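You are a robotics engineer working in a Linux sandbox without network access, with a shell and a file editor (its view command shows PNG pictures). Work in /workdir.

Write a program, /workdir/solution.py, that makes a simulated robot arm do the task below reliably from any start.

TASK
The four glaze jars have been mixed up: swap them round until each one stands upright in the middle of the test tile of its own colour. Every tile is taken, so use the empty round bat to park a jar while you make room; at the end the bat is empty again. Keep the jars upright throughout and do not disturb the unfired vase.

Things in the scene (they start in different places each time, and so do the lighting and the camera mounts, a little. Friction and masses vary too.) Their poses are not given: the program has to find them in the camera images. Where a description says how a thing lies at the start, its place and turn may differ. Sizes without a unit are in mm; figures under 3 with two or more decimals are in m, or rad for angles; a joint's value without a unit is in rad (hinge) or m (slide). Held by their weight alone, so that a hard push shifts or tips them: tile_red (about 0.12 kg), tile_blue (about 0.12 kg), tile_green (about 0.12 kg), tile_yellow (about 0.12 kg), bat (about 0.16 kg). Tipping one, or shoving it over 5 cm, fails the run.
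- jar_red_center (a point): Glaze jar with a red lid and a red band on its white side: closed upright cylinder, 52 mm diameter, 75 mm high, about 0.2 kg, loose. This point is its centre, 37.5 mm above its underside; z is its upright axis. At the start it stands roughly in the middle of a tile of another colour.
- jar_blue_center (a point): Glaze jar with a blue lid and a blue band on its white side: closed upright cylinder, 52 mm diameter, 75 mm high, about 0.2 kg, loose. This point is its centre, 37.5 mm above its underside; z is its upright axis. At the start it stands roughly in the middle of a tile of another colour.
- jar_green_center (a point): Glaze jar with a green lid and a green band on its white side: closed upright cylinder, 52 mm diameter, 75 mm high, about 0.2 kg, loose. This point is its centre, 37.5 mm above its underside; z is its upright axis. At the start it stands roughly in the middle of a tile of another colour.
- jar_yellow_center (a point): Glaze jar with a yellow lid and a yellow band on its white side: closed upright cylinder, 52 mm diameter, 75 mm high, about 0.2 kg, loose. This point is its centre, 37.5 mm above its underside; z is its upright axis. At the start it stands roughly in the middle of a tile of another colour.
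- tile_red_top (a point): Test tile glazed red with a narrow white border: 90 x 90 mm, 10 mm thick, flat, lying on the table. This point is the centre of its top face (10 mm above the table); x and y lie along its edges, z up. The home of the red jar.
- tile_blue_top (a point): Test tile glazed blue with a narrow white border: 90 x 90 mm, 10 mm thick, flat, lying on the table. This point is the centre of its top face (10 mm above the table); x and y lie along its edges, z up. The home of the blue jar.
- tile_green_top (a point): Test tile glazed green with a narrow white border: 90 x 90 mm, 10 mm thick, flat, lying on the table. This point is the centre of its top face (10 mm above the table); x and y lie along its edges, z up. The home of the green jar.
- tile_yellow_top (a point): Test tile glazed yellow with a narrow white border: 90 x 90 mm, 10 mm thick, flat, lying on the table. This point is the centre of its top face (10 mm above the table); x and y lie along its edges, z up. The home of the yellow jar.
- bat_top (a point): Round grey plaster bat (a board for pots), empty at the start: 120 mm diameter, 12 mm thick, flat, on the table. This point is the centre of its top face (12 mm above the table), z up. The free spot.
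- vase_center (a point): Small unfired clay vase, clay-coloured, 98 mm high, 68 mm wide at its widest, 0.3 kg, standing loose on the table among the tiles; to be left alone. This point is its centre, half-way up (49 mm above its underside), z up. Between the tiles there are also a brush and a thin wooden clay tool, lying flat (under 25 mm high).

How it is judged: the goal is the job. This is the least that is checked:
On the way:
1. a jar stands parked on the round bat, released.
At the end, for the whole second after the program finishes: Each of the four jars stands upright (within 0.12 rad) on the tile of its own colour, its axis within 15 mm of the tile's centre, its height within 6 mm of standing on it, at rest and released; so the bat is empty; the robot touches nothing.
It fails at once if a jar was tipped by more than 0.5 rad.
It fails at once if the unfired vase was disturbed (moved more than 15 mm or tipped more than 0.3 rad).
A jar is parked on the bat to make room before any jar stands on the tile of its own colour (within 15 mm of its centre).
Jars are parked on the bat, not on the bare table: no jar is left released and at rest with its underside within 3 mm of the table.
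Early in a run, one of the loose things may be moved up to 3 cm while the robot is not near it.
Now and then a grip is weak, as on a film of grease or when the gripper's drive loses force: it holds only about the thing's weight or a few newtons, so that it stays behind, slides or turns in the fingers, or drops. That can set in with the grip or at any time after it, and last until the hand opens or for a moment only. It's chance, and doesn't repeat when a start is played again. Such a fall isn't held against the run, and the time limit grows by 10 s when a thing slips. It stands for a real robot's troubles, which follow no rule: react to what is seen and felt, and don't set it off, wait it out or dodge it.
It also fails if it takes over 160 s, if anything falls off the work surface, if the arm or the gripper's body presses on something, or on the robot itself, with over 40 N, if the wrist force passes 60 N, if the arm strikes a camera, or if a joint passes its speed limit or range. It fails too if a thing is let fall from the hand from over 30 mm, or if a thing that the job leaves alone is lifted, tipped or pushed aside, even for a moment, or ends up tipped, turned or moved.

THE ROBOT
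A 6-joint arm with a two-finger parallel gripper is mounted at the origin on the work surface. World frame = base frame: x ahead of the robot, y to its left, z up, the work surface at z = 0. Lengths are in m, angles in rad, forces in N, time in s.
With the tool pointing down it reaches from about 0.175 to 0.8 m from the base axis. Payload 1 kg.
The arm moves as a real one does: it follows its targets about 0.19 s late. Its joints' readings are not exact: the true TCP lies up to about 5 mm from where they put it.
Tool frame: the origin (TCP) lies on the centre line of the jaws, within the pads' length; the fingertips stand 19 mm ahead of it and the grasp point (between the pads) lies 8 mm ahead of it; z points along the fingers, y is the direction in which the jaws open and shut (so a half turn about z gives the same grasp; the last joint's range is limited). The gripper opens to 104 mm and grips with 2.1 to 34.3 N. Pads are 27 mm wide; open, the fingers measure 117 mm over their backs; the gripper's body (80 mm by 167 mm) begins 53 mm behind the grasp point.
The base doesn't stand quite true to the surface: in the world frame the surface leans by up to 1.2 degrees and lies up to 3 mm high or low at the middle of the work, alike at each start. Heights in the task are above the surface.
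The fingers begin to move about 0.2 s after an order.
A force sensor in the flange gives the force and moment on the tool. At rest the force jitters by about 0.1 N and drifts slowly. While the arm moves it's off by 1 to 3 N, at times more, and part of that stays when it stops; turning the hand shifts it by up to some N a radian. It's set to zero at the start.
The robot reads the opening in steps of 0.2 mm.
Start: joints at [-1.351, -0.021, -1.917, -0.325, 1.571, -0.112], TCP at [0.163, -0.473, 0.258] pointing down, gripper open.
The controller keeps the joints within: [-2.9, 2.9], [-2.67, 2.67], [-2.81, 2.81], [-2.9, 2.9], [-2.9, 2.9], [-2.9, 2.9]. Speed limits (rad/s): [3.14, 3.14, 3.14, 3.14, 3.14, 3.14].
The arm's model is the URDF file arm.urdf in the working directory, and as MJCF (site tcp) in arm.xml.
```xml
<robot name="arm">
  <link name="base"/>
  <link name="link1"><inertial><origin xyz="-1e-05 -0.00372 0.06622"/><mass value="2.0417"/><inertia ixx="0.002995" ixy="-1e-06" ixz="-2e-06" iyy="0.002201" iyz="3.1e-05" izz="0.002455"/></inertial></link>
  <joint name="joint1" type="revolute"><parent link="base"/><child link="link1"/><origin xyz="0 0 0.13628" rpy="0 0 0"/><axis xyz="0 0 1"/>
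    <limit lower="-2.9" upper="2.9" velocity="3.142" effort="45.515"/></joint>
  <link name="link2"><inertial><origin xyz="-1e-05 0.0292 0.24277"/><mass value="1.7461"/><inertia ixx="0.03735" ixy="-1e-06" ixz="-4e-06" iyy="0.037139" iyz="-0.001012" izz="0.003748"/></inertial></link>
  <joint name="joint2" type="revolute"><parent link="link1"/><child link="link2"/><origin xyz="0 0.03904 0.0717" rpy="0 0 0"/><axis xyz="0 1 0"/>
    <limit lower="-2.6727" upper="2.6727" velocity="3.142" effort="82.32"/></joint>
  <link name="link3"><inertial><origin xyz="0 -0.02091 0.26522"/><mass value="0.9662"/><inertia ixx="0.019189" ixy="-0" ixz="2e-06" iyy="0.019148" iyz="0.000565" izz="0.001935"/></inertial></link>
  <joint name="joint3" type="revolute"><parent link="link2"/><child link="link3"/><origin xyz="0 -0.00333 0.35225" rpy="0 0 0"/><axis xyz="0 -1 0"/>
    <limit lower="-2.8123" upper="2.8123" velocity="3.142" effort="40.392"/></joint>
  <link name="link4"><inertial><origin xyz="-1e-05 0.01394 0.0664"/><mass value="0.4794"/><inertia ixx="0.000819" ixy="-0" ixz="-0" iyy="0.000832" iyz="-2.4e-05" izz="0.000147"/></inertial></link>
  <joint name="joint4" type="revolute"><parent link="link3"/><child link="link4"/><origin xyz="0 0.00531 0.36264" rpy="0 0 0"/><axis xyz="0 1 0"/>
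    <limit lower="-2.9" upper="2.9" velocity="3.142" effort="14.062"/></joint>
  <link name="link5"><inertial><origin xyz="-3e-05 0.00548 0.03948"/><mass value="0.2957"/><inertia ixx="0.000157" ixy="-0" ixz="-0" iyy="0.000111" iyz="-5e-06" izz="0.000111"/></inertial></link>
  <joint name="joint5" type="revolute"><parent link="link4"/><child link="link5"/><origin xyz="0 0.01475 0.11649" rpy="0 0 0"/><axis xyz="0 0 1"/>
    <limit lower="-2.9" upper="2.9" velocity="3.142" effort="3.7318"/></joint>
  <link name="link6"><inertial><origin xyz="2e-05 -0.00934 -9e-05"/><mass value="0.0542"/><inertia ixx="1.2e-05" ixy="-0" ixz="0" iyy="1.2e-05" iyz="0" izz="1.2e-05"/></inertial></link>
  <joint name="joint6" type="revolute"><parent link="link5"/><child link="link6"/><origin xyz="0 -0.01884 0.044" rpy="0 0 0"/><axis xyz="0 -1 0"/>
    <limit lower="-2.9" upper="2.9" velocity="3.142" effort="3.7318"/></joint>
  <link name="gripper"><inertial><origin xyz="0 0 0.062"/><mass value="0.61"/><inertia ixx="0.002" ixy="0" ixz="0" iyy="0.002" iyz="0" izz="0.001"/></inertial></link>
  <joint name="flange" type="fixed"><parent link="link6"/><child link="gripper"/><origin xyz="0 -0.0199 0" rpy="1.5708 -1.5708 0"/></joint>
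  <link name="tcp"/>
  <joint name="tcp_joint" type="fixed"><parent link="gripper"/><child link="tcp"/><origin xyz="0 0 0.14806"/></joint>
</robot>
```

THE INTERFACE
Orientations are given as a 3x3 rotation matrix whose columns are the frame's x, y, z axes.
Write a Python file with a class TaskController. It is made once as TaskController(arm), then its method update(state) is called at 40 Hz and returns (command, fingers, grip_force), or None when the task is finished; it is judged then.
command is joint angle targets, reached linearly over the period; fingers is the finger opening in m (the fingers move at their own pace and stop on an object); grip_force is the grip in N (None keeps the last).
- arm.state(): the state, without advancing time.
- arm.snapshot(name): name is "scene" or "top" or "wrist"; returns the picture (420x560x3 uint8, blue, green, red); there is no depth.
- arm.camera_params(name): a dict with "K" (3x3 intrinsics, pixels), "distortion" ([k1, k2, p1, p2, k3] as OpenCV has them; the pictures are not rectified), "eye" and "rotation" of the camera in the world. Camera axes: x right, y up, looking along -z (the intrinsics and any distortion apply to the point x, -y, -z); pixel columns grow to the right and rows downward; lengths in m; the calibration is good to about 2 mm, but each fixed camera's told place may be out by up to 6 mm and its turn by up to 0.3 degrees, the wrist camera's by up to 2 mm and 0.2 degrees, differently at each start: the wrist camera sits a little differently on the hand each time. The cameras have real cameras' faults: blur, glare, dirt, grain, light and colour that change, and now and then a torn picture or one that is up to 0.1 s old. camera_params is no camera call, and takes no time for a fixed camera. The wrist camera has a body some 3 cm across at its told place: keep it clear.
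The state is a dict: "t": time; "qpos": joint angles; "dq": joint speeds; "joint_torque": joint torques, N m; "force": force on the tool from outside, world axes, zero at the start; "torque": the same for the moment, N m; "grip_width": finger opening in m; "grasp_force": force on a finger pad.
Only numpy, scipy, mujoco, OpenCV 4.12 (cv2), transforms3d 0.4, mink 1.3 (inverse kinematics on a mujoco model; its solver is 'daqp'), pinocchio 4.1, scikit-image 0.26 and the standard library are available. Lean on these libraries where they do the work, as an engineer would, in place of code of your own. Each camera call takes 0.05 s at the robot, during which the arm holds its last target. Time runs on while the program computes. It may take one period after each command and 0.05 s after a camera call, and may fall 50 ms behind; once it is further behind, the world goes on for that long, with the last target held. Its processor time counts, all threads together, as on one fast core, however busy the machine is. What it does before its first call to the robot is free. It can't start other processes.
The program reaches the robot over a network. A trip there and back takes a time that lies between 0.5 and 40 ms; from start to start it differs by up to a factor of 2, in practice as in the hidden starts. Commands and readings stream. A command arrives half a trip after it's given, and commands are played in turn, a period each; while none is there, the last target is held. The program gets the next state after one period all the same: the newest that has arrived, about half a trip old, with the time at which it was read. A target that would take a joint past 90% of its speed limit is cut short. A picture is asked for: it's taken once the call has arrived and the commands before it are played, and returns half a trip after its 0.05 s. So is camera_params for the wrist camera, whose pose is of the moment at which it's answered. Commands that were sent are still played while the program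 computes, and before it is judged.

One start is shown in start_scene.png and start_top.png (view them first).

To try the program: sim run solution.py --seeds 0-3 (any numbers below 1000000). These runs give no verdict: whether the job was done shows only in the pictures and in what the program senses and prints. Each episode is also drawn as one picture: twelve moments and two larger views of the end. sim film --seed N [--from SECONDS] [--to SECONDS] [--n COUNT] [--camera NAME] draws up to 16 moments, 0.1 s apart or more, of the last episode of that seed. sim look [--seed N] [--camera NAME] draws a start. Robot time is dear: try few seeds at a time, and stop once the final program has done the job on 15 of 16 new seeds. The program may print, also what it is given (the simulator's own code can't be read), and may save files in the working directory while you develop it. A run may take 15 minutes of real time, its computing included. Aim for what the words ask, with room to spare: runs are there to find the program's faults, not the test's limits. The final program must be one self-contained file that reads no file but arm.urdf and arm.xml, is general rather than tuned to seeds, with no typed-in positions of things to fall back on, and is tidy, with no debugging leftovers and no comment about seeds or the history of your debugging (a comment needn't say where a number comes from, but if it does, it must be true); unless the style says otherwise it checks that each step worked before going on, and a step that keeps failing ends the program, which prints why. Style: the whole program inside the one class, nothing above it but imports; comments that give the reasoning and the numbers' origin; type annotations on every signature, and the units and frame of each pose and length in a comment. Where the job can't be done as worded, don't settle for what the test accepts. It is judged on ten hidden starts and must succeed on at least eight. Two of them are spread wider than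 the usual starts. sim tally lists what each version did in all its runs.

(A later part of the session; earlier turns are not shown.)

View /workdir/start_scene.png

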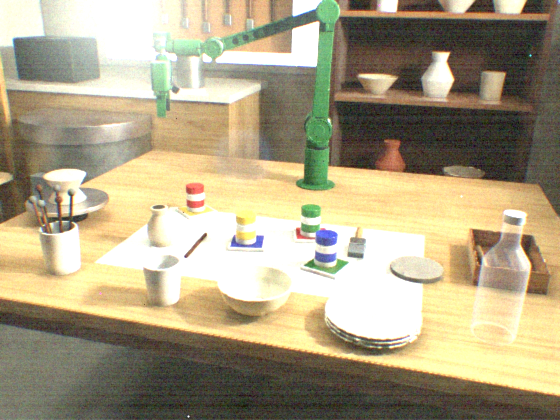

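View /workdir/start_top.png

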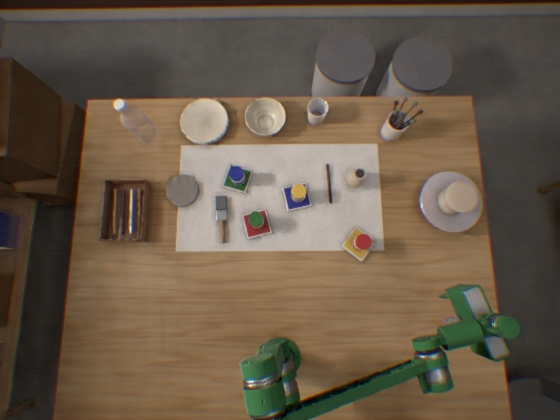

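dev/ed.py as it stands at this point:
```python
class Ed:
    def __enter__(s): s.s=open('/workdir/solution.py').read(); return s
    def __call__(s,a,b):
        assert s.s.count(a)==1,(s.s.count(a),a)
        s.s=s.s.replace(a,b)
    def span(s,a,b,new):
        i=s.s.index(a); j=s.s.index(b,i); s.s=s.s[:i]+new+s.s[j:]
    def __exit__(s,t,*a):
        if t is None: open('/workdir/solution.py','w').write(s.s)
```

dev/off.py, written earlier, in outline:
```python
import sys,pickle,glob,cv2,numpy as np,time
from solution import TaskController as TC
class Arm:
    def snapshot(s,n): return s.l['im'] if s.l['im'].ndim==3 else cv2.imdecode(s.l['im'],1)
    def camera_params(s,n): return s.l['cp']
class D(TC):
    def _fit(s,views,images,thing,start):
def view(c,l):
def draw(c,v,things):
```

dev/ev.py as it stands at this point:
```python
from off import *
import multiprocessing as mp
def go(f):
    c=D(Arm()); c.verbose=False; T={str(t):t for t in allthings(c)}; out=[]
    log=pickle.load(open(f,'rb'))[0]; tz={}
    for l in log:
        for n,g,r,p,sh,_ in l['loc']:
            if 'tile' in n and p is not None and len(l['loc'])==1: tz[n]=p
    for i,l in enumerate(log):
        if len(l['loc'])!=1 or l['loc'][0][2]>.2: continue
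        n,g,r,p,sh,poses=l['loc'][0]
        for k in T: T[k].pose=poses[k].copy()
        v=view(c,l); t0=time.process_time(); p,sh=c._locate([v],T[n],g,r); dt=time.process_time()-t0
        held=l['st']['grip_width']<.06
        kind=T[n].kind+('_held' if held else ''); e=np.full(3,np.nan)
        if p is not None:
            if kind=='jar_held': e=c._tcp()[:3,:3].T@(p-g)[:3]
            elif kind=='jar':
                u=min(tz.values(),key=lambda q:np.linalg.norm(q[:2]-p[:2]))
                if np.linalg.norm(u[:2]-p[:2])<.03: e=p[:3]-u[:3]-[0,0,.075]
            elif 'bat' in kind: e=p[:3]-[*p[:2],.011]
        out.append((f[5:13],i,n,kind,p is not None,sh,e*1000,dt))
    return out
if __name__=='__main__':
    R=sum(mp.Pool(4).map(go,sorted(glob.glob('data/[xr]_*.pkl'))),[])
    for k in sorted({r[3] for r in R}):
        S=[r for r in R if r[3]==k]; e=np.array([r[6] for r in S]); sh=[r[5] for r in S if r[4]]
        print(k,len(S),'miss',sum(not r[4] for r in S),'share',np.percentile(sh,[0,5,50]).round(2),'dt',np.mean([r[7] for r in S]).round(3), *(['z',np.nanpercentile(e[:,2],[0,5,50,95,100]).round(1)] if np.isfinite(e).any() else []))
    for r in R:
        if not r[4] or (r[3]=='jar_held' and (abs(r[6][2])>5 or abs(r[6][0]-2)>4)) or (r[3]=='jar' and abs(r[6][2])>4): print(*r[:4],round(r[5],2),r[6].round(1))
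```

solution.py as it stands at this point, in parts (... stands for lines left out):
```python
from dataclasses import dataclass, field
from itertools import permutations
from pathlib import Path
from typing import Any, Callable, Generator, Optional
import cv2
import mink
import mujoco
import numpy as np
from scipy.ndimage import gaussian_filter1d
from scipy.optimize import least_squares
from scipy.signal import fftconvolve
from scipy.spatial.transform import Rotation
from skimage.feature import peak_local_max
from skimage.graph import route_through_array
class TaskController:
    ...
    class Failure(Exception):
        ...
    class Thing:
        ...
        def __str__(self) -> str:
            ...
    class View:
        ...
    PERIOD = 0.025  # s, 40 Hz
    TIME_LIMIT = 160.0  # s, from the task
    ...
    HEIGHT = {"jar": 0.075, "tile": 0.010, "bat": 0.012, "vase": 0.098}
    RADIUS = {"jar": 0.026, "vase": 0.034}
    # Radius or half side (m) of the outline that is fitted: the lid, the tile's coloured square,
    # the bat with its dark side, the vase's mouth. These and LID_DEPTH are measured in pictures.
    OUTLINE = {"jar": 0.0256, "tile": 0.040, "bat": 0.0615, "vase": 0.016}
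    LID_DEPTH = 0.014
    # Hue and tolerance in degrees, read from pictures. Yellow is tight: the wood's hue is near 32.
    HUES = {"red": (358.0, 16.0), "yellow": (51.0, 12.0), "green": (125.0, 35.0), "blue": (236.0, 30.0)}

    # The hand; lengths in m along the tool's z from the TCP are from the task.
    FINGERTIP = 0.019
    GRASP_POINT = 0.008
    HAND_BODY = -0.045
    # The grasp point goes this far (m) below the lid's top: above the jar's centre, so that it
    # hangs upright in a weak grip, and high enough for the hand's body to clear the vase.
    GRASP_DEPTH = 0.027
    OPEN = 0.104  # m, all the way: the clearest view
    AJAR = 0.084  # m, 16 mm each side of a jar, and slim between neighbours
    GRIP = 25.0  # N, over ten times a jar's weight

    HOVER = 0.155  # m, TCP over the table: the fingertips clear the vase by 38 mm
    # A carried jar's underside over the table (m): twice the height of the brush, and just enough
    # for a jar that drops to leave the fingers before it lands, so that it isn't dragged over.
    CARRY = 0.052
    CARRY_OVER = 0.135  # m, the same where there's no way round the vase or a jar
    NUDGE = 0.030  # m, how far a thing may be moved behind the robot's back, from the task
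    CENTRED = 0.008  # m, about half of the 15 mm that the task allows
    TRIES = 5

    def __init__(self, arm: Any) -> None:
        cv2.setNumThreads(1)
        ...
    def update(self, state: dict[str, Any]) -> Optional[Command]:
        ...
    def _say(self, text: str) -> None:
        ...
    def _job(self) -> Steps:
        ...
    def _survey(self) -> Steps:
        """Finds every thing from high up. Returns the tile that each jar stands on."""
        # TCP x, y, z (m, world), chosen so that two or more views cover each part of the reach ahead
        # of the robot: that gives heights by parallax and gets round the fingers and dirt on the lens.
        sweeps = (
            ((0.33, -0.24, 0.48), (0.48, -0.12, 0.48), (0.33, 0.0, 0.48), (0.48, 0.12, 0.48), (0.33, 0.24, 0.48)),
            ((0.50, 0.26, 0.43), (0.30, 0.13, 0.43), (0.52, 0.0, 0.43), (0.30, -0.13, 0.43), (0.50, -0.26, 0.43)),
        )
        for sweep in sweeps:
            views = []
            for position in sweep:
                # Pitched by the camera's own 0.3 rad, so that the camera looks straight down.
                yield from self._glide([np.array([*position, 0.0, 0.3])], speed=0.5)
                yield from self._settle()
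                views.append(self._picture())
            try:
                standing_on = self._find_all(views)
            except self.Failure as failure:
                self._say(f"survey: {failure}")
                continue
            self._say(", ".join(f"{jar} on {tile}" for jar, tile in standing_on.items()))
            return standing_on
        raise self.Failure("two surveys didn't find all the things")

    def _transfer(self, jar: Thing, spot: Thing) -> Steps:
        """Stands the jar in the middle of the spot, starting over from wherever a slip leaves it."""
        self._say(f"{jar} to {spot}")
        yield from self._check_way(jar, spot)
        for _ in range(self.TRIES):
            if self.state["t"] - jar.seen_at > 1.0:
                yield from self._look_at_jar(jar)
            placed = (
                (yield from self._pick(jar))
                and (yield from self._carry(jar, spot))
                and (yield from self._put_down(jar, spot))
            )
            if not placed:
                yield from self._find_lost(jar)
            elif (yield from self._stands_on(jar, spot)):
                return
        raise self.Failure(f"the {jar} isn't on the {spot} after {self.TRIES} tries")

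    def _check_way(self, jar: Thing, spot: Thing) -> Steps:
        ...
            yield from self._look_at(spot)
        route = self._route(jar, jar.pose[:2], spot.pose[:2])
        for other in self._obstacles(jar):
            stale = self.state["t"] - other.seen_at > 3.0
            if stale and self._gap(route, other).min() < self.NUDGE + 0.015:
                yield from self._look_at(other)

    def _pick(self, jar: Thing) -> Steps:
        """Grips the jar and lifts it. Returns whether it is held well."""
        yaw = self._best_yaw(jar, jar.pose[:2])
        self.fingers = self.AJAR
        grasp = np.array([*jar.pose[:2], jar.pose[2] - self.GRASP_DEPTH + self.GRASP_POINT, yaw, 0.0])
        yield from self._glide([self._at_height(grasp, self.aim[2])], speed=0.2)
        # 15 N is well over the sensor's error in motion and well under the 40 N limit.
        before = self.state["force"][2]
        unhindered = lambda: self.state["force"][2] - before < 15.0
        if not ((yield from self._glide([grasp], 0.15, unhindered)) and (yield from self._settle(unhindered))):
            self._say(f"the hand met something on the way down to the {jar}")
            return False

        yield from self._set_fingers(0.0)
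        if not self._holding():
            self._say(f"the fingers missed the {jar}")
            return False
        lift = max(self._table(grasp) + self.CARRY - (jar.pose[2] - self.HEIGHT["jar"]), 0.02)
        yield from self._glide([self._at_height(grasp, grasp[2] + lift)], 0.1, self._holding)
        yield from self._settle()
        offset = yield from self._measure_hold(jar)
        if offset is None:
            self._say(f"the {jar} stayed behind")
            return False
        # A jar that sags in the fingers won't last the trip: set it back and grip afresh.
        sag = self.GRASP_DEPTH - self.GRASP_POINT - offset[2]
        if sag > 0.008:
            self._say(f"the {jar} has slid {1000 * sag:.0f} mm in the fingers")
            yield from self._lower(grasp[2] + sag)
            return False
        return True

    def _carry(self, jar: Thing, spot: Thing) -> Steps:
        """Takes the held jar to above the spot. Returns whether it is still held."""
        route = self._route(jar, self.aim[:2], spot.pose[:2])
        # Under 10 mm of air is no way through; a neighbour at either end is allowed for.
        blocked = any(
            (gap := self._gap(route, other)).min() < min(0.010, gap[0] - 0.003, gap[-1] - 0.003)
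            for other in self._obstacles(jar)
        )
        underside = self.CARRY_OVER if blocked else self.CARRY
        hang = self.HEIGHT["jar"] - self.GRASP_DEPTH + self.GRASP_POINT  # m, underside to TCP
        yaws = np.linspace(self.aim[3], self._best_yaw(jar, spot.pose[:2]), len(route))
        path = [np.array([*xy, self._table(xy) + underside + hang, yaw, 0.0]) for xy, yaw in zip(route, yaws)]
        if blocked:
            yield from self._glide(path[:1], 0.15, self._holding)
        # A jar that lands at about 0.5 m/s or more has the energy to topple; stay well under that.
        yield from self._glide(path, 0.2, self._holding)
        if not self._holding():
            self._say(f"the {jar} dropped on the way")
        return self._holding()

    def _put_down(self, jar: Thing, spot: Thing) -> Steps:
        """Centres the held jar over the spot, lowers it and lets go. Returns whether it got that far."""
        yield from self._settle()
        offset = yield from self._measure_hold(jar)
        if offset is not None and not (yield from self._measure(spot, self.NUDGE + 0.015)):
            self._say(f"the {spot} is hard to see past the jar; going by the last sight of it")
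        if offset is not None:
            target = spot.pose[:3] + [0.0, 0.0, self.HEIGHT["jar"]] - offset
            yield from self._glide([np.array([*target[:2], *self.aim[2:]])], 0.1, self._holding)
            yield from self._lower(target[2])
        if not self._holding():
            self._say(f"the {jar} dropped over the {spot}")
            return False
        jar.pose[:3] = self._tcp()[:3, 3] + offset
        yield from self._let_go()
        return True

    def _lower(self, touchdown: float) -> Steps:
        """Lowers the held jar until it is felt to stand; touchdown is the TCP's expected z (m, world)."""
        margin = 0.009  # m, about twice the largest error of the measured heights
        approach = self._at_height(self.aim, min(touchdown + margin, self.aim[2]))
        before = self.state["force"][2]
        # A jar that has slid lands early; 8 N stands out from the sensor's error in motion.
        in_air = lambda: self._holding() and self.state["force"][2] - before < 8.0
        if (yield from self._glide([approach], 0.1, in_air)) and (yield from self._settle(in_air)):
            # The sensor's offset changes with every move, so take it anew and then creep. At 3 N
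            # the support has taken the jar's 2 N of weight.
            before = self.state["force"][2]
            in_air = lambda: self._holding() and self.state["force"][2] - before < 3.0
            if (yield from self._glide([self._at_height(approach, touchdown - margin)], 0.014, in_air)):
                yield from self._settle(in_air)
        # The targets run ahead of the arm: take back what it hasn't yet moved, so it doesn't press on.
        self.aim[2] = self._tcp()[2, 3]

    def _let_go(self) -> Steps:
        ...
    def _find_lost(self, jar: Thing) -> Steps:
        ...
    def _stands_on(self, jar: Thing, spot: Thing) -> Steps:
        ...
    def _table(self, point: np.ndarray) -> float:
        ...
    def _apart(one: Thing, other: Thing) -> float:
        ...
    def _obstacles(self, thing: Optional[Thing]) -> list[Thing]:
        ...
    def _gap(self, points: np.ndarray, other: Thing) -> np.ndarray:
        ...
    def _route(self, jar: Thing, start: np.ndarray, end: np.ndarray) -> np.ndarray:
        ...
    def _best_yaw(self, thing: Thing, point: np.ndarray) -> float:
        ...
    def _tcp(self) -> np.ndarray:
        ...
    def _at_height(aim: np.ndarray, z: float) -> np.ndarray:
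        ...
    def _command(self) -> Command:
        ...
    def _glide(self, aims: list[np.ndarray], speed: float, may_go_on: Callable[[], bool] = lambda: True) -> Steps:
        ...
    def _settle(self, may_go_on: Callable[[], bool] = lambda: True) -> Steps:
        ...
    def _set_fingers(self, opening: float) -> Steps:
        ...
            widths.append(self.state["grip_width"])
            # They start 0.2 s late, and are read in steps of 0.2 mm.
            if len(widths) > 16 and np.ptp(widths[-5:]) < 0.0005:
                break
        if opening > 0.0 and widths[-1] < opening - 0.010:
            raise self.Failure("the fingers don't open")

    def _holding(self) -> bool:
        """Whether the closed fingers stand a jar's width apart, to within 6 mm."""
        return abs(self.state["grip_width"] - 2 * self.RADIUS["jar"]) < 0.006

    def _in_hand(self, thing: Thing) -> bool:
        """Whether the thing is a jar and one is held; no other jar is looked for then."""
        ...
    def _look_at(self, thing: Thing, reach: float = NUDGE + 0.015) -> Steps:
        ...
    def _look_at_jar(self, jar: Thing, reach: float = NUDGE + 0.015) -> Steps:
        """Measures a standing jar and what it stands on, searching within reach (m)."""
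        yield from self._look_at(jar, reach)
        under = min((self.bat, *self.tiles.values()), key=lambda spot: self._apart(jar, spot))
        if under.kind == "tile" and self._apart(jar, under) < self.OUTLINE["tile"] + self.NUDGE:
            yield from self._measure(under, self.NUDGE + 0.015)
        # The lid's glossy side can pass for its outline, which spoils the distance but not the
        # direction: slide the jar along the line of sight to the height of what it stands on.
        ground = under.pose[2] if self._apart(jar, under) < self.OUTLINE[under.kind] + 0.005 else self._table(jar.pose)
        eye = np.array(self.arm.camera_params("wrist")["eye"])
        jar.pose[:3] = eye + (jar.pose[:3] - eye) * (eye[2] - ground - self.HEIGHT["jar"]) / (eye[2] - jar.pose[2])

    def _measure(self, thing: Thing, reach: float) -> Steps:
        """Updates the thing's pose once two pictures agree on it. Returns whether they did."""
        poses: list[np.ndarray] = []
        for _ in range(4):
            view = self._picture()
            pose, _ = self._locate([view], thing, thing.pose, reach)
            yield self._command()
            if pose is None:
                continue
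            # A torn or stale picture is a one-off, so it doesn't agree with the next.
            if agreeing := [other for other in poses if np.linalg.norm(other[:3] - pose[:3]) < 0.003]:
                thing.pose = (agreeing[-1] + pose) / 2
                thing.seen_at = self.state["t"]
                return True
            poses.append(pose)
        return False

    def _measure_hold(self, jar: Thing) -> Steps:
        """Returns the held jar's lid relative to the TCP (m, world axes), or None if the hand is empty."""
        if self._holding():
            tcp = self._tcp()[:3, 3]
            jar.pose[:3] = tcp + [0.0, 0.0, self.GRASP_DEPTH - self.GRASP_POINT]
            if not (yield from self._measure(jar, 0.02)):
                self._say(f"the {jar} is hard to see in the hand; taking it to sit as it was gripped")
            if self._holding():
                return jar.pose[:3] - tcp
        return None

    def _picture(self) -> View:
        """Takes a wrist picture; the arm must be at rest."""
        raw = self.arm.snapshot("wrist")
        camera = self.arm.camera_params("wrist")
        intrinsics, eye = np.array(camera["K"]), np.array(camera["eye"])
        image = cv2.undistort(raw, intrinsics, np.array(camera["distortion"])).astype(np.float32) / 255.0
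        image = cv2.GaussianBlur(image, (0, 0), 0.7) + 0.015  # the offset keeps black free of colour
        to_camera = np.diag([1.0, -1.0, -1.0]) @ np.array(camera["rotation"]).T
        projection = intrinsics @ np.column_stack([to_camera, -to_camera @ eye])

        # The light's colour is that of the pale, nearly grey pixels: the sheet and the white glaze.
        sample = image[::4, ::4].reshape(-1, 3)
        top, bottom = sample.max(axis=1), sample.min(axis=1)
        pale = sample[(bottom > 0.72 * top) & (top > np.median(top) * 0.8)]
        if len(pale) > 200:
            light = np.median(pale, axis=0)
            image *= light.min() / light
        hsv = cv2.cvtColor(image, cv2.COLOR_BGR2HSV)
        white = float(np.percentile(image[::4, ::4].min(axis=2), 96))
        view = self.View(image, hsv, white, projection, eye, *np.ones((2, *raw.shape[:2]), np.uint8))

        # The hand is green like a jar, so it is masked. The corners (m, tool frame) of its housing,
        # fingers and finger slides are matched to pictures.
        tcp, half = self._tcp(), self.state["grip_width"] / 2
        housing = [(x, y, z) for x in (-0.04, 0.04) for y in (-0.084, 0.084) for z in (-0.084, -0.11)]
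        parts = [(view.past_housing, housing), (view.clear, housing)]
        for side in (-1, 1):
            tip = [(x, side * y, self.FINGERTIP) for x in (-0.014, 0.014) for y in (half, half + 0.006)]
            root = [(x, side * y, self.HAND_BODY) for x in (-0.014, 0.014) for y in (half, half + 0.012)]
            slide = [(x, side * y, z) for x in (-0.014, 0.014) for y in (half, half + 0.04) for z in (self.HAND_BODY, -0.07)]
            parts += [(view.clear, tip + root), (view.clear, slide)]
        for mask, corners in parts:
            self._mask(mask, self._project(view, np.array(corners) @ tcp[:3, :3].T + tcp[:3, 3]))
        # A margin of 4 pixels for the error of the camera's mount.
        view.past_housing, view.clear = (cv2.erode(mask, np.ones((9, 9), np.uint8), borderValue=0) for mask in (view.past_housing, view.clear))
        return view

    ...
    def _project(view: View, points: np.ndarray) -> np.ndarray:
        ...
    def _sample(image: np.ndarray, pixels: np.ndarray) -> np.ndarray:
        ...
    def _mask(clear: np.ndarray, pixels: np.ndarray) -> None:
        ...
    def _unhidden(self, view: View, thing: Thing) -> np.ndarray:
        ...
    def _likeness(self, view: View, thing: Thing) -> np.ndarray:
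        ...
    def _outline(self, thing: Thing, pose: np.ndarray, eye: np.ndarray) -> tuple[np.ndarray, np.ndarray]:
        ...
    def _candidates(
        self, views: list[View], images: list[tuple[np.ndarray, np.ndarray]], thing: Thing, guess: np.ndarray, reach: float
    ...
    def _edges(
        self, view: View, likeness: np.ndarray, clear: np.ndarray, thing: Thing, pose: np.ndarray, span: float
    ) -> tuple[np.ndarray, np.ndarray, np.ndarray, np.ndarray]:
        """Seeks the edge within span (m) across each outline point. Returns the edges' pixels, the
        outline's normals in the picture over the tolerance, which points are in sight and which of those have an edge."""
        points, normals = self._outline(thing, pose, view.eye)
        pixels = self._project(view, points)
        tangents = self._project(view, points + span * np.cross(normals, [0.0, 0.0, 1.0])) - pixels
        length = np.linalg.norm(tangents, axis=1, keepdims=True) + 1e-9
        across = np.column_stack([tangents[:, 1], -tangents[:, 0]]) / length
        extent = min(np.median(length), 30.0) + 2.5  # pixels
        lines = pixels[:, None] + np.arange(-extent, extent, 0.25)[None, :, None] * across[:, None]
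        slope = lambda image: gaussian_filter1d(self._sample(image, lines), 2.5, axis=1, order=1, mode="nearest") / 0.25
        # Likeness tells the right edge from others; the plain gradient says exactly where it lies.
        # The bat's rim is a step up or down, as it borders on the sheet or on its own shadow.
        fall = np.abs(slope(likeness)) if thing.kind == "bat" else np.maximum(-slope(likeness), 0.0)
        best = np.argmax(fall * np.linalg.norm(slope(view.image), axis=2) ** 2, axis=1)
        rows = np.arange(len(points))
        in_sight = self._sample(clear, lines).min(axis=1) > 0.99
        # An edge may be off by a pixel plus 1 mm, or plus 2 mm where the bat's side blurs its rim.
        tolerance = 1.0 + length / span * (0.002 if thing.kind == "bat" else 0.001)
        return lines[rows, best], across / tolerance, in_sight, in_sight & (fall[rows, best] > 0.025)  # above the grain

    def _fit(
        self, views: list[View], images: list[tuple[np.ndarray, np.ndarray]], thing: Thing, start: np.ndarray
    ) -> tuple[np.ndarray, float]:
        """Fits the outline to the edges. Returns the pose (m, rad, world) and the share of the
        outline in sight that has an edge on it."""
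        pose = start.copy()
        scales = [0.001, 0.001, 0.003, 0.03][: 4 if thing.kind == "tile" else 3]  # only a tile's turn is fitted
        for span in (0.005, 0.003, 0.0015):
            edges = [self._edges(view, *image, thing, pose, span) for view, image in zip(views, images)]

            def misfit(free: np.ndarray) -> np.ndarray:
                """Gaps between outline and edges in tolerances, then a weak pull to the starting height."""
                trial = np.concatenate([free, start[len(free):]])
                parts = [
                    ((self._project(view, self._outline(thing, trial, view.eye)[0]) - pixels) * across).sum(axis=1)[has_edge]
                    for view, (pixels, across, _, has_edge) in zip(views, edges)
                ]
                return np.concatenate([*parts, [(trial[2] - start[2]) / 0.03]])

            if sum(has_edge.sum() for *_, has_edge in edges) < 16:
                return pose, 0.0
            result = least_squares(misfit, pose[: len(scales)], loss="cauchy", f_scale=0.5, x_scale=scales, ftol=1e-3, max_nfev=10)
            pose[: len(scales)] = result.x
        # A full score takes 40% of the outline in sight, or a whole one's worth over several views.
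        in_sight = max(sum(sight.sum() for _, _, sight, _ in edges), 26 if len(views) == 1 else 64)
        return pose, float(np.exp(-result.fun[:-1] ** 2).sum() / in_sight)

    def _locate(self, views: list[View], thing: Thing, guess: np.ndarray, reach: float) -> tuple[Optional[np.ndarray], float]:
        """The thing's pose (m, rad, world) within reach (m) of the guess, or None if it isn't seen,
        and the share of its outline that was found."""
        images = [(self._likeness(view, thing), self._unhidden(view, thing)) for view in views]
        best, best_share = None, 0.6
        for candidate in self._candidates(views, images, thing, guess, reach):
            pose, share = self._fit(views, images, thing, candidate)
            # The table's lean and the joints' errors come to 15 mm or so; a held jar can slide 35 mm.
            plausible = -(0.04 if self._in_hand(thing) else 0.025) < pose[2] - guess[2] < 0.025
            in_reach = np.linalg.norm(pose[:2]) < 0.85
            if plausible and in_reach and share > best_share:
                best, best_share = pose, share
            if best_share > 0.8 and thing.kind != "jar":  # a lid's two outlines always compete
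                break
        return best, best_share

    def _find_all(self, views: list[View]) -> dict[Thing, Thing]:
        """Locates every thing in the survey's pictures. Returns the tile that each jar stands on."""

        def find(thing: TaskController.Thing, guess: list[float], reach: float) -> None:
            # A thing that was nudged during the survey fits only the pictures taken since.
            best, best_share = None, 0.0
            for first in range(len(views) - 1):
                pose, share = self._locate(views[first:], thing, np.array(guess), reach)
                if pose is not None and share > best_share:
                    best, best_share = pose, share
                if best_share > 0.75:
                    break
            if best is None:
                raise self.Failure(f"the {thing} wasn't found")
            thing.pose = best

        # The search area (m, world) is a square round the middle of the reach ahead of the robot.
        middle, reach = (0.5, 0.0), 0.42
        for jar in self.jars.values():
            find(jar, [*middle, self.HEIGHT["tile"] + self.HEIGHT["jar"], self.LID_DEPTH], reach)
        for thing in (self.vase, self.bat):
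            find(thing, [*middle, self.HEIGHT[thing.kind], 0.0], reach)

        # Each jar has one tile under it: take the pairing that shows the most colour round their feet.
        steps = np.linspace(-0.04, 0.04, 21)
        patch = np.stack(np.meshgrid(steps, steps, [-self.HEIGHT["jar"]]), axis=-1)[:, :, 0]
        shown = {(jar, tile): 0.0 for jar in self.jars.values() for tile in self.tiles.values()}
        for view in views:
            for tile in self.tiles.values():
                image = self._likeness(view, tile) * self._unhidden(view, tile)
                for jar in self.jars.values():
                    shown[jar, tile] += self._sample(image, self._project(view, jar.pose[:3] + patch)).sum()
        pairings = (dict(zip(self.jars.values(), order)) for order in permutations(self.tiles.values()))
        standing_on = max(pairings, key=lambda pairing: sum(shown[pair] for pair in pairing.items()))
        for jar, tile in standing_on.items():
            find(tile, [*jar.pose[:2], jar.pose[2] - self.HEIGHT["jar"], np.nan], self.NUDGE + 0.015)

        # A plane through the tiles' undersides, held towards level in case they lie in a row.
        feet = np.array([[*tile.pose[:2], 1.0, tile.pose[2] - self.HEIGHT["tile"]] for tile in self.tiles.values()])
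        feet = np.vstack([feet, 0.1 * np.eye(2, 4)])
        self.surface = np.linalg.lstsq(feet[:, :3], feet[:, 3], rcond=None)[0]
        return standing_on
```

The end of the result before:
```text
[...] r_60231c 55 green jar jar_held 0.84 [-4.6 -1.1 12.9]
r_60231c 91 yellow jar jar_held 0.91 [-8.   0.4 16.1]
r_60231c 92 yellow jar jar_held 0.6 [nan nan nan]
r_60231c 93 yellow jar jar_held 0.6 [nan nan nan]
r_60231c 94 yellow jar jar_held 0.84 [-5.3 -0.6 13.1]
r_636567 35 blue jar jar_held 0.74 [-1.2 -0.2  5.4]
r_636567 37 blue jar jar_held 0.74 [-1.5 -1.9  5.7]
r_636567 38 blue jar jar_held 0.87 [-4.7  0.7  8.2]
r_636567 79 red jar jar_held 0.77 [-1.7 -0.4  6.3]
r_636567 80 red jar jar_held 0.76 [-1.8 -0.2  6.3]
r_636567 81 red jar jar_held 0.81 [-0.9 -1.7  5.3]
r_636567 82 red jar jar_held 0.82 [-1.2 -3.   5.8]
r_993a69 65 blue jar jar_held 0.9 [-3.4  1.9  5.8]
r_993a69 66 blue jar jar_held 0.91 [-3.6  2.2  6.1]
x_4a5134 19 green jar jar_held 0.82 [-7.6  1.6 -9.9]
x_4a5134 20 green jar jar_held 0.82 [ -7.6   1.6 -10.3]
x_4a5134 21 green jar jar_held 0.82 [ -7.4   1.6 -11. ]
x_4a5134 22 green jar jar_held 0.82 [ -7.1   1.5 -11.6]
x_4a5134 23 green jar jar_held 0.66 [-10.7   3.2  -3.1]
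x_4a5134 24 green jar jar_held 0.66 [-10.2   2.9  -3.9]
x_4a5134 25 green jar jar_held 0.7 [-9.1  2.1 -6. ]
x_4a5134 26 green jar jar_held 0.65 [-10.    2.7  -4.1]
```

```bash
cd /workdir/dev;  python3 - <<'E'
from ed import Ed
with Ed() as r:
    r("best, best_share = None, 0.6\n","best, best_share = None, 0.5\n")
    r("GRIP = 25.0  # N, over ten times a jar's weight","GRIP = 20.0  # N, ten times a jar's weight")
    r.span("    # A carried jar's underside over","    CARRY_OVER",'''    # A carried jar's underside over the table (m): the brush's 25 mm plus the 38 mm that a jar can
    # slide before it leaves the fingers, so that a slipping jar is never dragged against anything.
    CARRY = 0.063
''')
    r("CARRY_OVER = 0.135 ","CARRY_OVER = 0.140 ")
    r.span("        # The lid's glossy side can pass","    def _measure(self, thing",'''        on_it = self._apart(jar, under) < self.OUTLINE[under.kind] + 0.005
        self._rest_on(jar, under.pose[2] if on_it else self._table(jar.pose))

    def _rest_on(self, thing: Thing, ground: float) -> None:
        """Slides a thing just measured along the line of sight until it stands at z = ground (m, world).

        Gloss and shadows can change an outline's size, which spoils its distance but not its
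        direction. Only the tiles' crisp squares give heights to a millimetre or so.
        """
        eye = np.array(self.arm.camera_params("wrist")["eye"])
        scale = (eye[2] - ground - self.HEIGHT[thing.kind]) / (eye[2] - thing.pose[2])
        thing.pose[:3] = eye + scale * (thing.pose[:3] - eye)

''')
    r("""                thing.seen_at = self.state["t"]
""","""                thing.seen_at = self.state["t"]
                if thing.kind == "tile":
                    self._fit_table()
                elif thing.kind != "jar":
                    self._rest_on(thing, self._table(thing.pose))
""")
    r.span("        # A plane through the tiles'","        return standing_on","        self._fit_table()\n")
    r.s+='''
    def _fit_table(self) -> None:
        """Fits a plane to the tiles' undersides, held towards level in case they lie in a row."""
        feet = np.array([[*tile.pose[:2], 1.0, tile.pose[2] - self.HEIGHT["tile"]] for tile in self.tiles.values()])
        feet = np.vstack([feet, 0.1 * np.eye(2, 4)])
        self.surface = np.linalg.lstsq(feet[:, :3], feet[:, 3], rcond=None)[0]
'''
    r("""            if agreeing := [other for other in poses if np.linalg.norm(other[:3] - pose[:3]) < 0.003]:""",
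"""            # Distance is the less sure part: 3 mm is allowed sideways and 9 mm in height.
            if agreeing := [other for other in poses if np.linalg.norm((other - pose)[:3] / [1, 1, 3]) < 0.003]:""")
    r.span("    def _pick(self","    def _carry(self",'''    def _pick(self, jar: Thing) -> Steps:
        """Grips the jar and lifts it. Returns whether it is held."""
        self.fingers = self.AJAR
        grasp = np.array([*jar.pose[:2], jar.pose[2] - self.LID_OVER_TCP, self._best_yaw(jar, jar.pose[:2]), 0.0])
        yield from self._glide([self._at_height(grasp, self.aim[2])], speed=0.2)
        # 15 N is well over the sensor's error in motion and well under the 40 N limit.
        unhindered = self._pushed_up_less_than(15.0)
        if not ((yield from self._glide([grasp], 0.12, unhindered)) and (yield from self._settle(unhindered))):
            self._say(f"the hand met something on the way down to the {jar}")
            return False

        yield from self._set_fingers(0.0)
        if not self._holding():
            self._say(f"the fingers missed the {jar}")
            return False
        lifted = self._at_height(grasp, self._table(grasp) + self.CARRY + self.HEIGHT["jar"] - self.LID_OVER_TCP)
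        yield from self._glide([lifted], 0.1, self._holding)
        yield from self._settle()
        if not self._holding():
            self._say(f"the {jar} stayed behind")
        return self._holding()

    def _held_firmly(self, jar: Thing, allowed: float) -> Steps:
        """Returns whether the jar just lifted has slid less than allowed (m); if not, sets it back."""
        touchdown = jar.pose[2] - self.LID_OVER_TCP
        offset = yield from self._measure_hold(jar)
        slid = 0.0 if offset is None else self.LID_OVER_TCP - offset[2]
        if slid > allowed:
            self._say(f"the {jar} has slid {1000 * slid:.0f} mm in the fingers")
            yield from self._lower(touchdown + slid, 0.009)
        return slid <= allowed

''')
    r("""        for _ in range(self.TRIES):""","""        for attempt in range(self.TRIES):""")
    r("""                (yield from self._pick(jar))
""","""                (yield from self._pick(jar))
                # A jar that slides may not last the trip. 8 mm is about what a picture can be wrong
                # by, so later tries are given up only for a slide that is beyond doubt.
                and (yield from self._held_firmly(jar, 0.008 if attempt == 0 else 0.018))
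""")
    r("        hang = self.HEIGHT[\"jar\"] - self.GRASP_DEPTH + self.GRASP_POINT ","        hang = self.HEIGHT[\"jar\"] - self.LID_OVER_TCP ")
    r.span("    # The hand; lengths","    OPEN =",'''    # The hand: m along the tool's z from the TCP, from the task.
    FINGERTIP = 0.019
    HAND_BODY = -0.045
    # A gripped jar's top over the TCP (m). The pads are then above the jar's centre, so that it hangs
    # upright in a weak grip, and the hand's body is 13 mm higher than a vase standing next to it.
    LID_OVER_TCP = 0.019
''')
    r.span("        offset = yield from self._measure_hold(jar)\n        if offset is not None and not","        if not self._holding():\n            self._say(f\"the {jar} dropped over",'''        offset = yield from self._measure_hold(jar)
        # How far early it may land (m): twice the heights' error, or as far as it can have slid unseen.
        doubt = 0.009 if offset is not None else 0.038
        if offset is None:
            offset = np.array([0.0, 0.0, self.LID_OVER_TCP])
        if not (yield from self._measure(spot, self.NUDGE + 0.015)):
            self._say(f"the {spot} is hard to see past the jar; going by the last sight of it")
        target = spot.pose[:3] + [0.0, 0.0, self.HEIGHT["jar"]] - offset
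        yield from self._glide([np.array([*target[:2], *self.aim[2:]])], 0.1, self._holding)
        yield from self._lower(target[2], doubt)
''')
    r.span("    def _lower(self","        # The targets run ahead",'''    def _lower(self, touchdown: float, doubt: float) -> Steps:
        """Lowers the held jar until it is felt to stand. It should do so with the TCP at
        z = touchdown (m, world), and may do so as much as doubt (m) earlier."""
        approach = self._at_height(self.aim, min(touchdown + doubt, self.aim[2]))
        # 8 N stands out from the sensor's error in motion.
        free = self._pushed_up_less_than(8.0)
        in_air = lambda: self._holding() and free()
        if (yield from self._glide([approach], 0.07, in_air)) and (yield from self._settle(in_air)):
            # The sensor's offset changes with every move, so take it anew and then creep. At 3 N
            # the support has taken the jar's 2 N of weight. A weak grip may never pass on that
            # much, so the creep ends 12 mm past the expected height in any case.
            free = self._pushed_up_less_than(3.0)
            if (yield from self._glide([self._at_height(approach, touchdown - 0.012)], 0.014, in_air)):
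                yield from self._settle(in_air)
''')
    r('''    def _holding(self)''','''    def _pushed_up_less_than(self, limit: float) -> Callable[[], bool]:
        """A test of whether the upward force on the hand has grown by less than limit (N) since now."""
        before = self.state["force"][2]
        return lambda: self.state["force"][2] - before < limit

    def _holding(self)''')
    r.span("    def _measure_hold","    def _picture",'''    def _measure_hold(self, jar: Thing) -> Steps:
        """Returns the held jar's top relative to the TCP (m, world axes), or None if it isn't seen."""
        tcp = self._tcp()[:3, 3]
        jar.pose[:3] = tcp + [0.0, 0.0, self.LID_OVER_TCP]
        if self._holding() and (yield from self._measure(jar, 0.02)):
            return jar.pose[:3] - tcp
        self._say(f"no clear sight of the {jar} in the hand")
        return None

''')
    r("""        yield from self._glide(path, 0.2, self._holding)
""","""        yield from self._glide(path, 0.2, self._holding)
        yield from self._settle(self._holding)
""")
    r("""got that far.\"\"\"
        yield from self._settle()
""","""got that far.\"\"\"
""")
    r("""        if blocked:
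            yield from self._glide(path[:1], 0.15, self._holding)
""","")
    r("if best_share > 0.75:","if best_share > 0.7:")
E
cd ..; python3 dev/ev.py | grep -v x_4a; cat > dev/sv.py <<'E'
from off import *
import multiprocessing as mp
class S(D):
    verbose=False
    def _locate(s,views,t,g,r):
        p,sh=super()._locate(views,t,g,r); s.out.append('%s%d:%s'%(''.join(w[0] for w in str(t).split()),len(views),'-' if p is None else '%.2f'%sh)); return p,sh
def go(f):
    log=pickle.load(open(f,'rb'))[0]; c=S(Arm()); c.out=[]
    k=[i for i,l in enumerate(log) if l['loc']][0]
    try: c._find_all([view(c,l) for l in log[:k+1]])
    except TC.Failure as e: c.out.append(str(e))
    ref={}
    for l in log[k+1:]:
        for n,g,r,p,sh,_ in l['loc']:
            if p is not None: ref.setdefault(n,p)
    err={str(t):int(1000*np.linalg.norm(t.pose[:2]-ref[str(t)][:2])) for t in allthings(c) if str(t) in ref and np.isfinite(t.pose[0])}
    return f+' '+' '.join(c.out)+' '+str({k:v for k,v in err.items() if v>6})
if __name__=='__main__': print('\n'.join(mp.Pool(4).map(go,sorted(glob.glob('data/[xr]_*.pkl')))))
E
python3 dev/sv.py
```

```text
bat 8 miss 0 share [0.78 0.78 0.78] dt 0.026 z [0.2 0.2 2.4 3.9 3.9]
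bat_held 18 miss 0 share [0.74 0.74 0.88] dt 0.022 z [-10.7 -10.6  -1.    6.6   7.6]
jar 174 miss 0 share [0.68 0.78 0.9 ] dt 0.036 z [-3.8 -2.7 -0.1  1.   1.3]
jar_held 186 miss 0 share [0.5  0.55 0.83] dt 0.035 z [-11.6  -4.4  -0.8   5.7  16.1]
tile 118 miss 0 share [0.99 0.99 1.  ] dt 0.025
tile_held 48 miss 0 share [0.99 1.   1.  ] dt 0.025
r_60231c 11 green jar jar_held 0.57 [13.6 -1.4 -0.4]
r_60231c 12 green jar jar_held 0.56 [14.1 -1.1 -1.2]
r_60231c 13 green jar jar_held 0.55 [13.8 -1.4 -0.8]
r_60231c 14 green jar jar_held 0.58 [13.8 -1.4 -0.8]
r_60231c 54 green jar jar_held 0.82 [-4.7 -1.  13. ]
r_60231c 55 green jar jar_held 0.84 [-4.6 -1.1 12.9]
r_60231c 91 yellow jar jar_held 0.91 [-8.   0.4 16.1]
r_60231c 94 yellow jar jar_held 0.84 [-5.3 -0.6 13.1]
r_636567 35 blue jar jar_held 0.74 [-1.2 -0.2  5.4]
r_636567 37 blue jar jar_held 0.74 [-1.5 -1.9  5.7]
r_636567 38 blue jar jar_held 0.87 [-4.7  0.7  8.2]
r_636567 79 red jar jar_held 0.77 [-1.7 -0.4  6.3]
r_636567 80 red jar jar_held 0.76 [-1.8 -0.2  6.3]
r_636567 81 red jar jar_held 0.81 [-0.9 -1.7  5.3]
r_636567 82 red jar jar_held 0.82 [-1.2 -3.   5.8]
r_993a69 65 blue jar jar_held 0.9 [-3.4  1.9  5.8]
r_993a69 66 blue jar jar_held 0.91 [-3.6  2.2  6.1]
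data/r_25777d.pkl rj5:0.70 yj5:0.52 yj4:0.55 yj3:0.56 yj2:0.66 gj5:0.77 bj5:0.77 v5:0.75 b5:0.57 b4:0.63 b3:0.64 b2:0.70 yt5:0.79 rt5:0.77 bt5:0.80 gt5:0.78 {'bat': 7}
data/r_60231c.pkl rj5:0.70 rj4:0.80 yj5:0.67 yj4:0.75 gj5:0.64 gj4:0.66 gj3:0.79 bj5:0.83 v5:0.83 b5:0.57 b4:0.58 b3:0.69 b2:0.69 yt5:0.78 rt5:0.76 bt5:0.76 gt5:0.81 {}
data/r_636567.pkl rj5:0.68 rj4:0.74 yj5:0.71 gj5:0.70 gj4:0.76 bj5:0.69 bj4:0.69 bj3:0.72 v5:0.65 v4:0.74 b5:0.64 b4:0.72 gt5:0.73 bt5:0.78 rt5:0.79 yt5:0.76 {}
data/r_993a69.pkl rj5:0.69 rj4:0.75 yj5:0.76 gj5:0.64 gj4:0.74 bj5:0.75 v5:0.73 b5:- b4:- b3:0.64 b2:0.72 yt5:0.74 bt5:0.82 rt5:0.74 gt5:0.78 {'yellow jar': 9}
data/x_229176.pkl rj3:0.98 yj3:0.67 yj2:0.57 gj3:0.63 gj2:0.87 bj3:0.67 bj2:0.88 v3:0.75 b3:0.52 b2:- yt3:0.77 bt3:0.72 rt3:0.80 gt3:0.75 {'bat': 13}
data/x_4a5134.pkl rj3:0.64 rj2:0.77 yj3:0.64 yj2:0.81 gj3:0.76 bj3:0.71 v3:0.69 v2:0.80 b3:0.57 b2:0.82 gt3:0.70 gt2:0.81 rt3:0.72 bt3:0.77 yt3:0.71 {'green jar': 10}
```

```bash
cd /workdir/dev;  python3 - <<'E'
from ed import Ed
with Ed() as r:
    r("best, best_share = None, 0.5\n","best, best_share = None, 0.58\n")
    r.span("        for candidate in self._candidates(","            if best_share > 0.8 and",'''        if self._in_hand(thing):  # the pads leave it little freedom but to slide out
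            slides = np.arange(-0.004, 0.038, 0.008)
            candidates = [np.array([*guess[:2], guess[2] - slid, side]) for slid in slides for side in (self.LID_DEPTH, 0.0)]
        else:
            candidates = self._candidates(views, images, thing, guess, reach)
        for candidate in candidates:
            pose, share = self._fit(views, images, thing, candidate)
            # The table's lean and the joints' errors come to 15 mm or so; the reach ends at 0.8 m.
            plausible = (
                abs(pose[2] - candidate[2]) < 0.025
                and np.abs(pose[:2] - guess[:2]).max() < reach + 0.002
                and np.linalg.norm(pose[:2]) < 0.85
            )
            if plausible and share > best_share:
                best, best_share = pose, share
''')
    r("self._measure(jar, 0.02)","self._measure(jar, 0.006)")
    r("pose: np.ndarray, span: float\n","pose: np.ndarray, span: float, slack: float\n")
    r("""        # An edge may be off by a pixel plus 1 mm, or plus 2 mm where the bat's side blurs its rim.
        tolerance = 1.0 + length / span * (0.002 if thing.kind == "bat" else 0.001)
""","""        tolerance = 1.0 + length / span * slack  # pixels
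""")
    r("""        for span in (0.005, 0.003, 0.0015):
            edges = [self._edges(view, *image, thing, pose, span)""","""        # How far (m) an edge may be off: more for the bat, whose side blurs its rim, and more among
        # several views, which the joints' errors put out of register.
        slack = 0.001 + 0.001 * (thing.kind == "bat") + 0.0015 * (len(views) > 1)
        for span in (0.005, 0.003, 0.0015):
            edges = [self._edges(view, *image, thing, pose, span, slack)""")
    r("if best_share > 0.7:","if best_share > 0.75:")
E
cd ..; sed -i 's/c._locate(\[v\],T\[n\],g,r)/c._locate([v],T[n],g,0.006 if r==.02 else r)/' dev/ev.py; sed -i 's/p,0.008)/p,0.008,.001)/' dev/t.py; python3 dev/ev.py | grep -v x_4a;python3 dev/sv.py
```

```text
bat 8 miss 0 share [0.78 0.78 0.78] dt 0.026 z [0.2 0.2 2.4 3.9 3.9]
bat_held 18 miss 0 share [0.74 0.74 0.88] dt 0.022 z [-10.7 -10.6  -1.    6.6   7.6]
jar 174 miss 0 share [0.68 0.78 0.9 ] dt 0.036 z [-3.8 -2.7 -0.1  1.   1.3]
jar_held 186 miss 8 share [0.65 0.73 0.85] dt 0.171 z [-4.9 -4.1  0.2 12.9 15.9]
tile 118 miss 0 share [0.99 0.99 1.  ] dt 0.025
tile_held 48 miss 0 share [0.99 1.   1.  ] dt 0.026
r_60231c 11 green jar jar_held 0.86 [ 0.8 -0.4 13.9]
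r_60231c 12 green jar jar_held 0.85 [ 0.8 -0.3 13.8]
r_60231c 13 green jar jar_held 0.87 [ 1.1 -0.4 13.3]
r_60231c 14 green jar jar_held 0.86 [ 1.2 -0.4 13.3]
r_60231c 43 green jar jar_held 0.69 [-4.5 -0.8 12.1]
r_60231c 44 green jar jar_held 0.72 [-4.6 -0.6 12.3]
r_60231c 45 green jar jar_held 0.72 [-4.7 -0.4 12.3]
r_60231c 48 green jar jar_held 0.74 [-4.7 -0.9 12.4]
r_60231c 49 green jar jar_held 0.69 [-4.7 -0.6 12.2]
r_60231c 50 green jar jar_held 0.74 [-4.9 -0.5 12.4]
r_60231c 51 green jar jar_held 0.73 [-4.8 -0.5 12.3]
r_60231c 52 green jar jar_held 0.82 [-4.7 -0.9 12.9]
r_60231c 53 green jar jar_held 0.81 [-4.6 -0.9 12.7]
r_60231c 54 green jar jar_held 0.82 [-4.6 -1.  12.9]
r_60231c 55 green jar jar_held 0.84 [-4.6 -1.  12.8]
r_60231c 90 yellow jar jar_held 0.86 [-7.9  0.1 15.9]
r_60231c 91 yellow jar jar_held 0.74 [-4.2 -0.5 12.8]
r_60231c 92 yellow jar jar_held 0.82 [-5.2 -0.9 13.4]
r_60231c 93 yellow jar jar_held 0.86 [-5.2 -0.7 13.3]
r_60231c 94 yellow jar jar_held 0.85 [-5.4 -0.6 13.2]
r_636567 35 blue jar jar_held 0.75 [-3.9  0.5  7.4]
r_636567 36 blue jar jar_held 0.81 [-1.2 -0.1  5.5]
r_636567 37 blue jar jar_held 0.89 [-4.7 -1.1  8.2]
r_636567 38 blue jar jar_held 0.87 [-4.6  0.7  8.1]
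r_636567 79 red jar jar_held 0.77 [-1.2 -0.4  5.3]
r_636567 80 red jar jar_held 0.79 [-1.8 -0.1  6.5]
r_636567 81 red jar jar_held 0.88 [-4.3 -0.9  7.7]
r_636567 82 red jar jar_held 0.84 [-4.3 -2.3  7.9]
r_993a69 65 blue jar jar_held 0.88 [-3.4  1.9  5.8]
r_993a69 66 blue jar jar_held 0.91 [-3.6  2.2  6.1]
data/r_25777d.pkl rj5:0.84 yj5:0.69 yj4:0.71 yj3:0.72 yj2:0.80 gj5:0.88 bj5:0.89 v5:0.87 b5:0.71 b4:0.75 b3:0.77 yt5:0.88 rt5:0.86 bt5:0.90 gt5:0.85 {'bat': 7}
data/r_60231c.pkl rj5:0.84 yj5:0.81 gj5:0.77 bj5:0.92 v5:0.92 b5:0.69 b4:0.71 b3:0.81 yt5:0.88 rt5:0.86 bt5:0.86 gt5:0.89 {}
data/r_636567.pkl rj5:0.83 yj5:0.84 gj5:0.81 bj5:0.83 v5:0.80 b5:0.76 gt5:0.84 bt5:0.87 rt5:0.88 yt5:0.86 {}
data/r_993a69.pkl rj5:0.83 yj5:0.88 gj5:0.79 bj5:0.87 v5:0.86 b5:0.59 b4:0.59 b3:0.74 b2:0.79 yt5:0.85 bt5:0.91 rt5:0.86 gt5:0.88 {'yellow jar': 9}
data/x_229176.pkl rj3:0.99 yj3:0.81 gj3:0.75 bj3:0.82 v3:0.88 b3:0.61 b2:0.59 yt3:0.88 bt3:0.82 rt3:0.90 gt3:0.87 {'bat': 13}
data/x_4a5134.pkl rj3:0.79 yj3:0.79 gj3:0.88 bj3:0.83 v3:0.83 b3:0.70 b2:0.89 gt3:0.82 rt3:0.85 bt3:0.87 yt3:0.81 {'green jar': 10}
```

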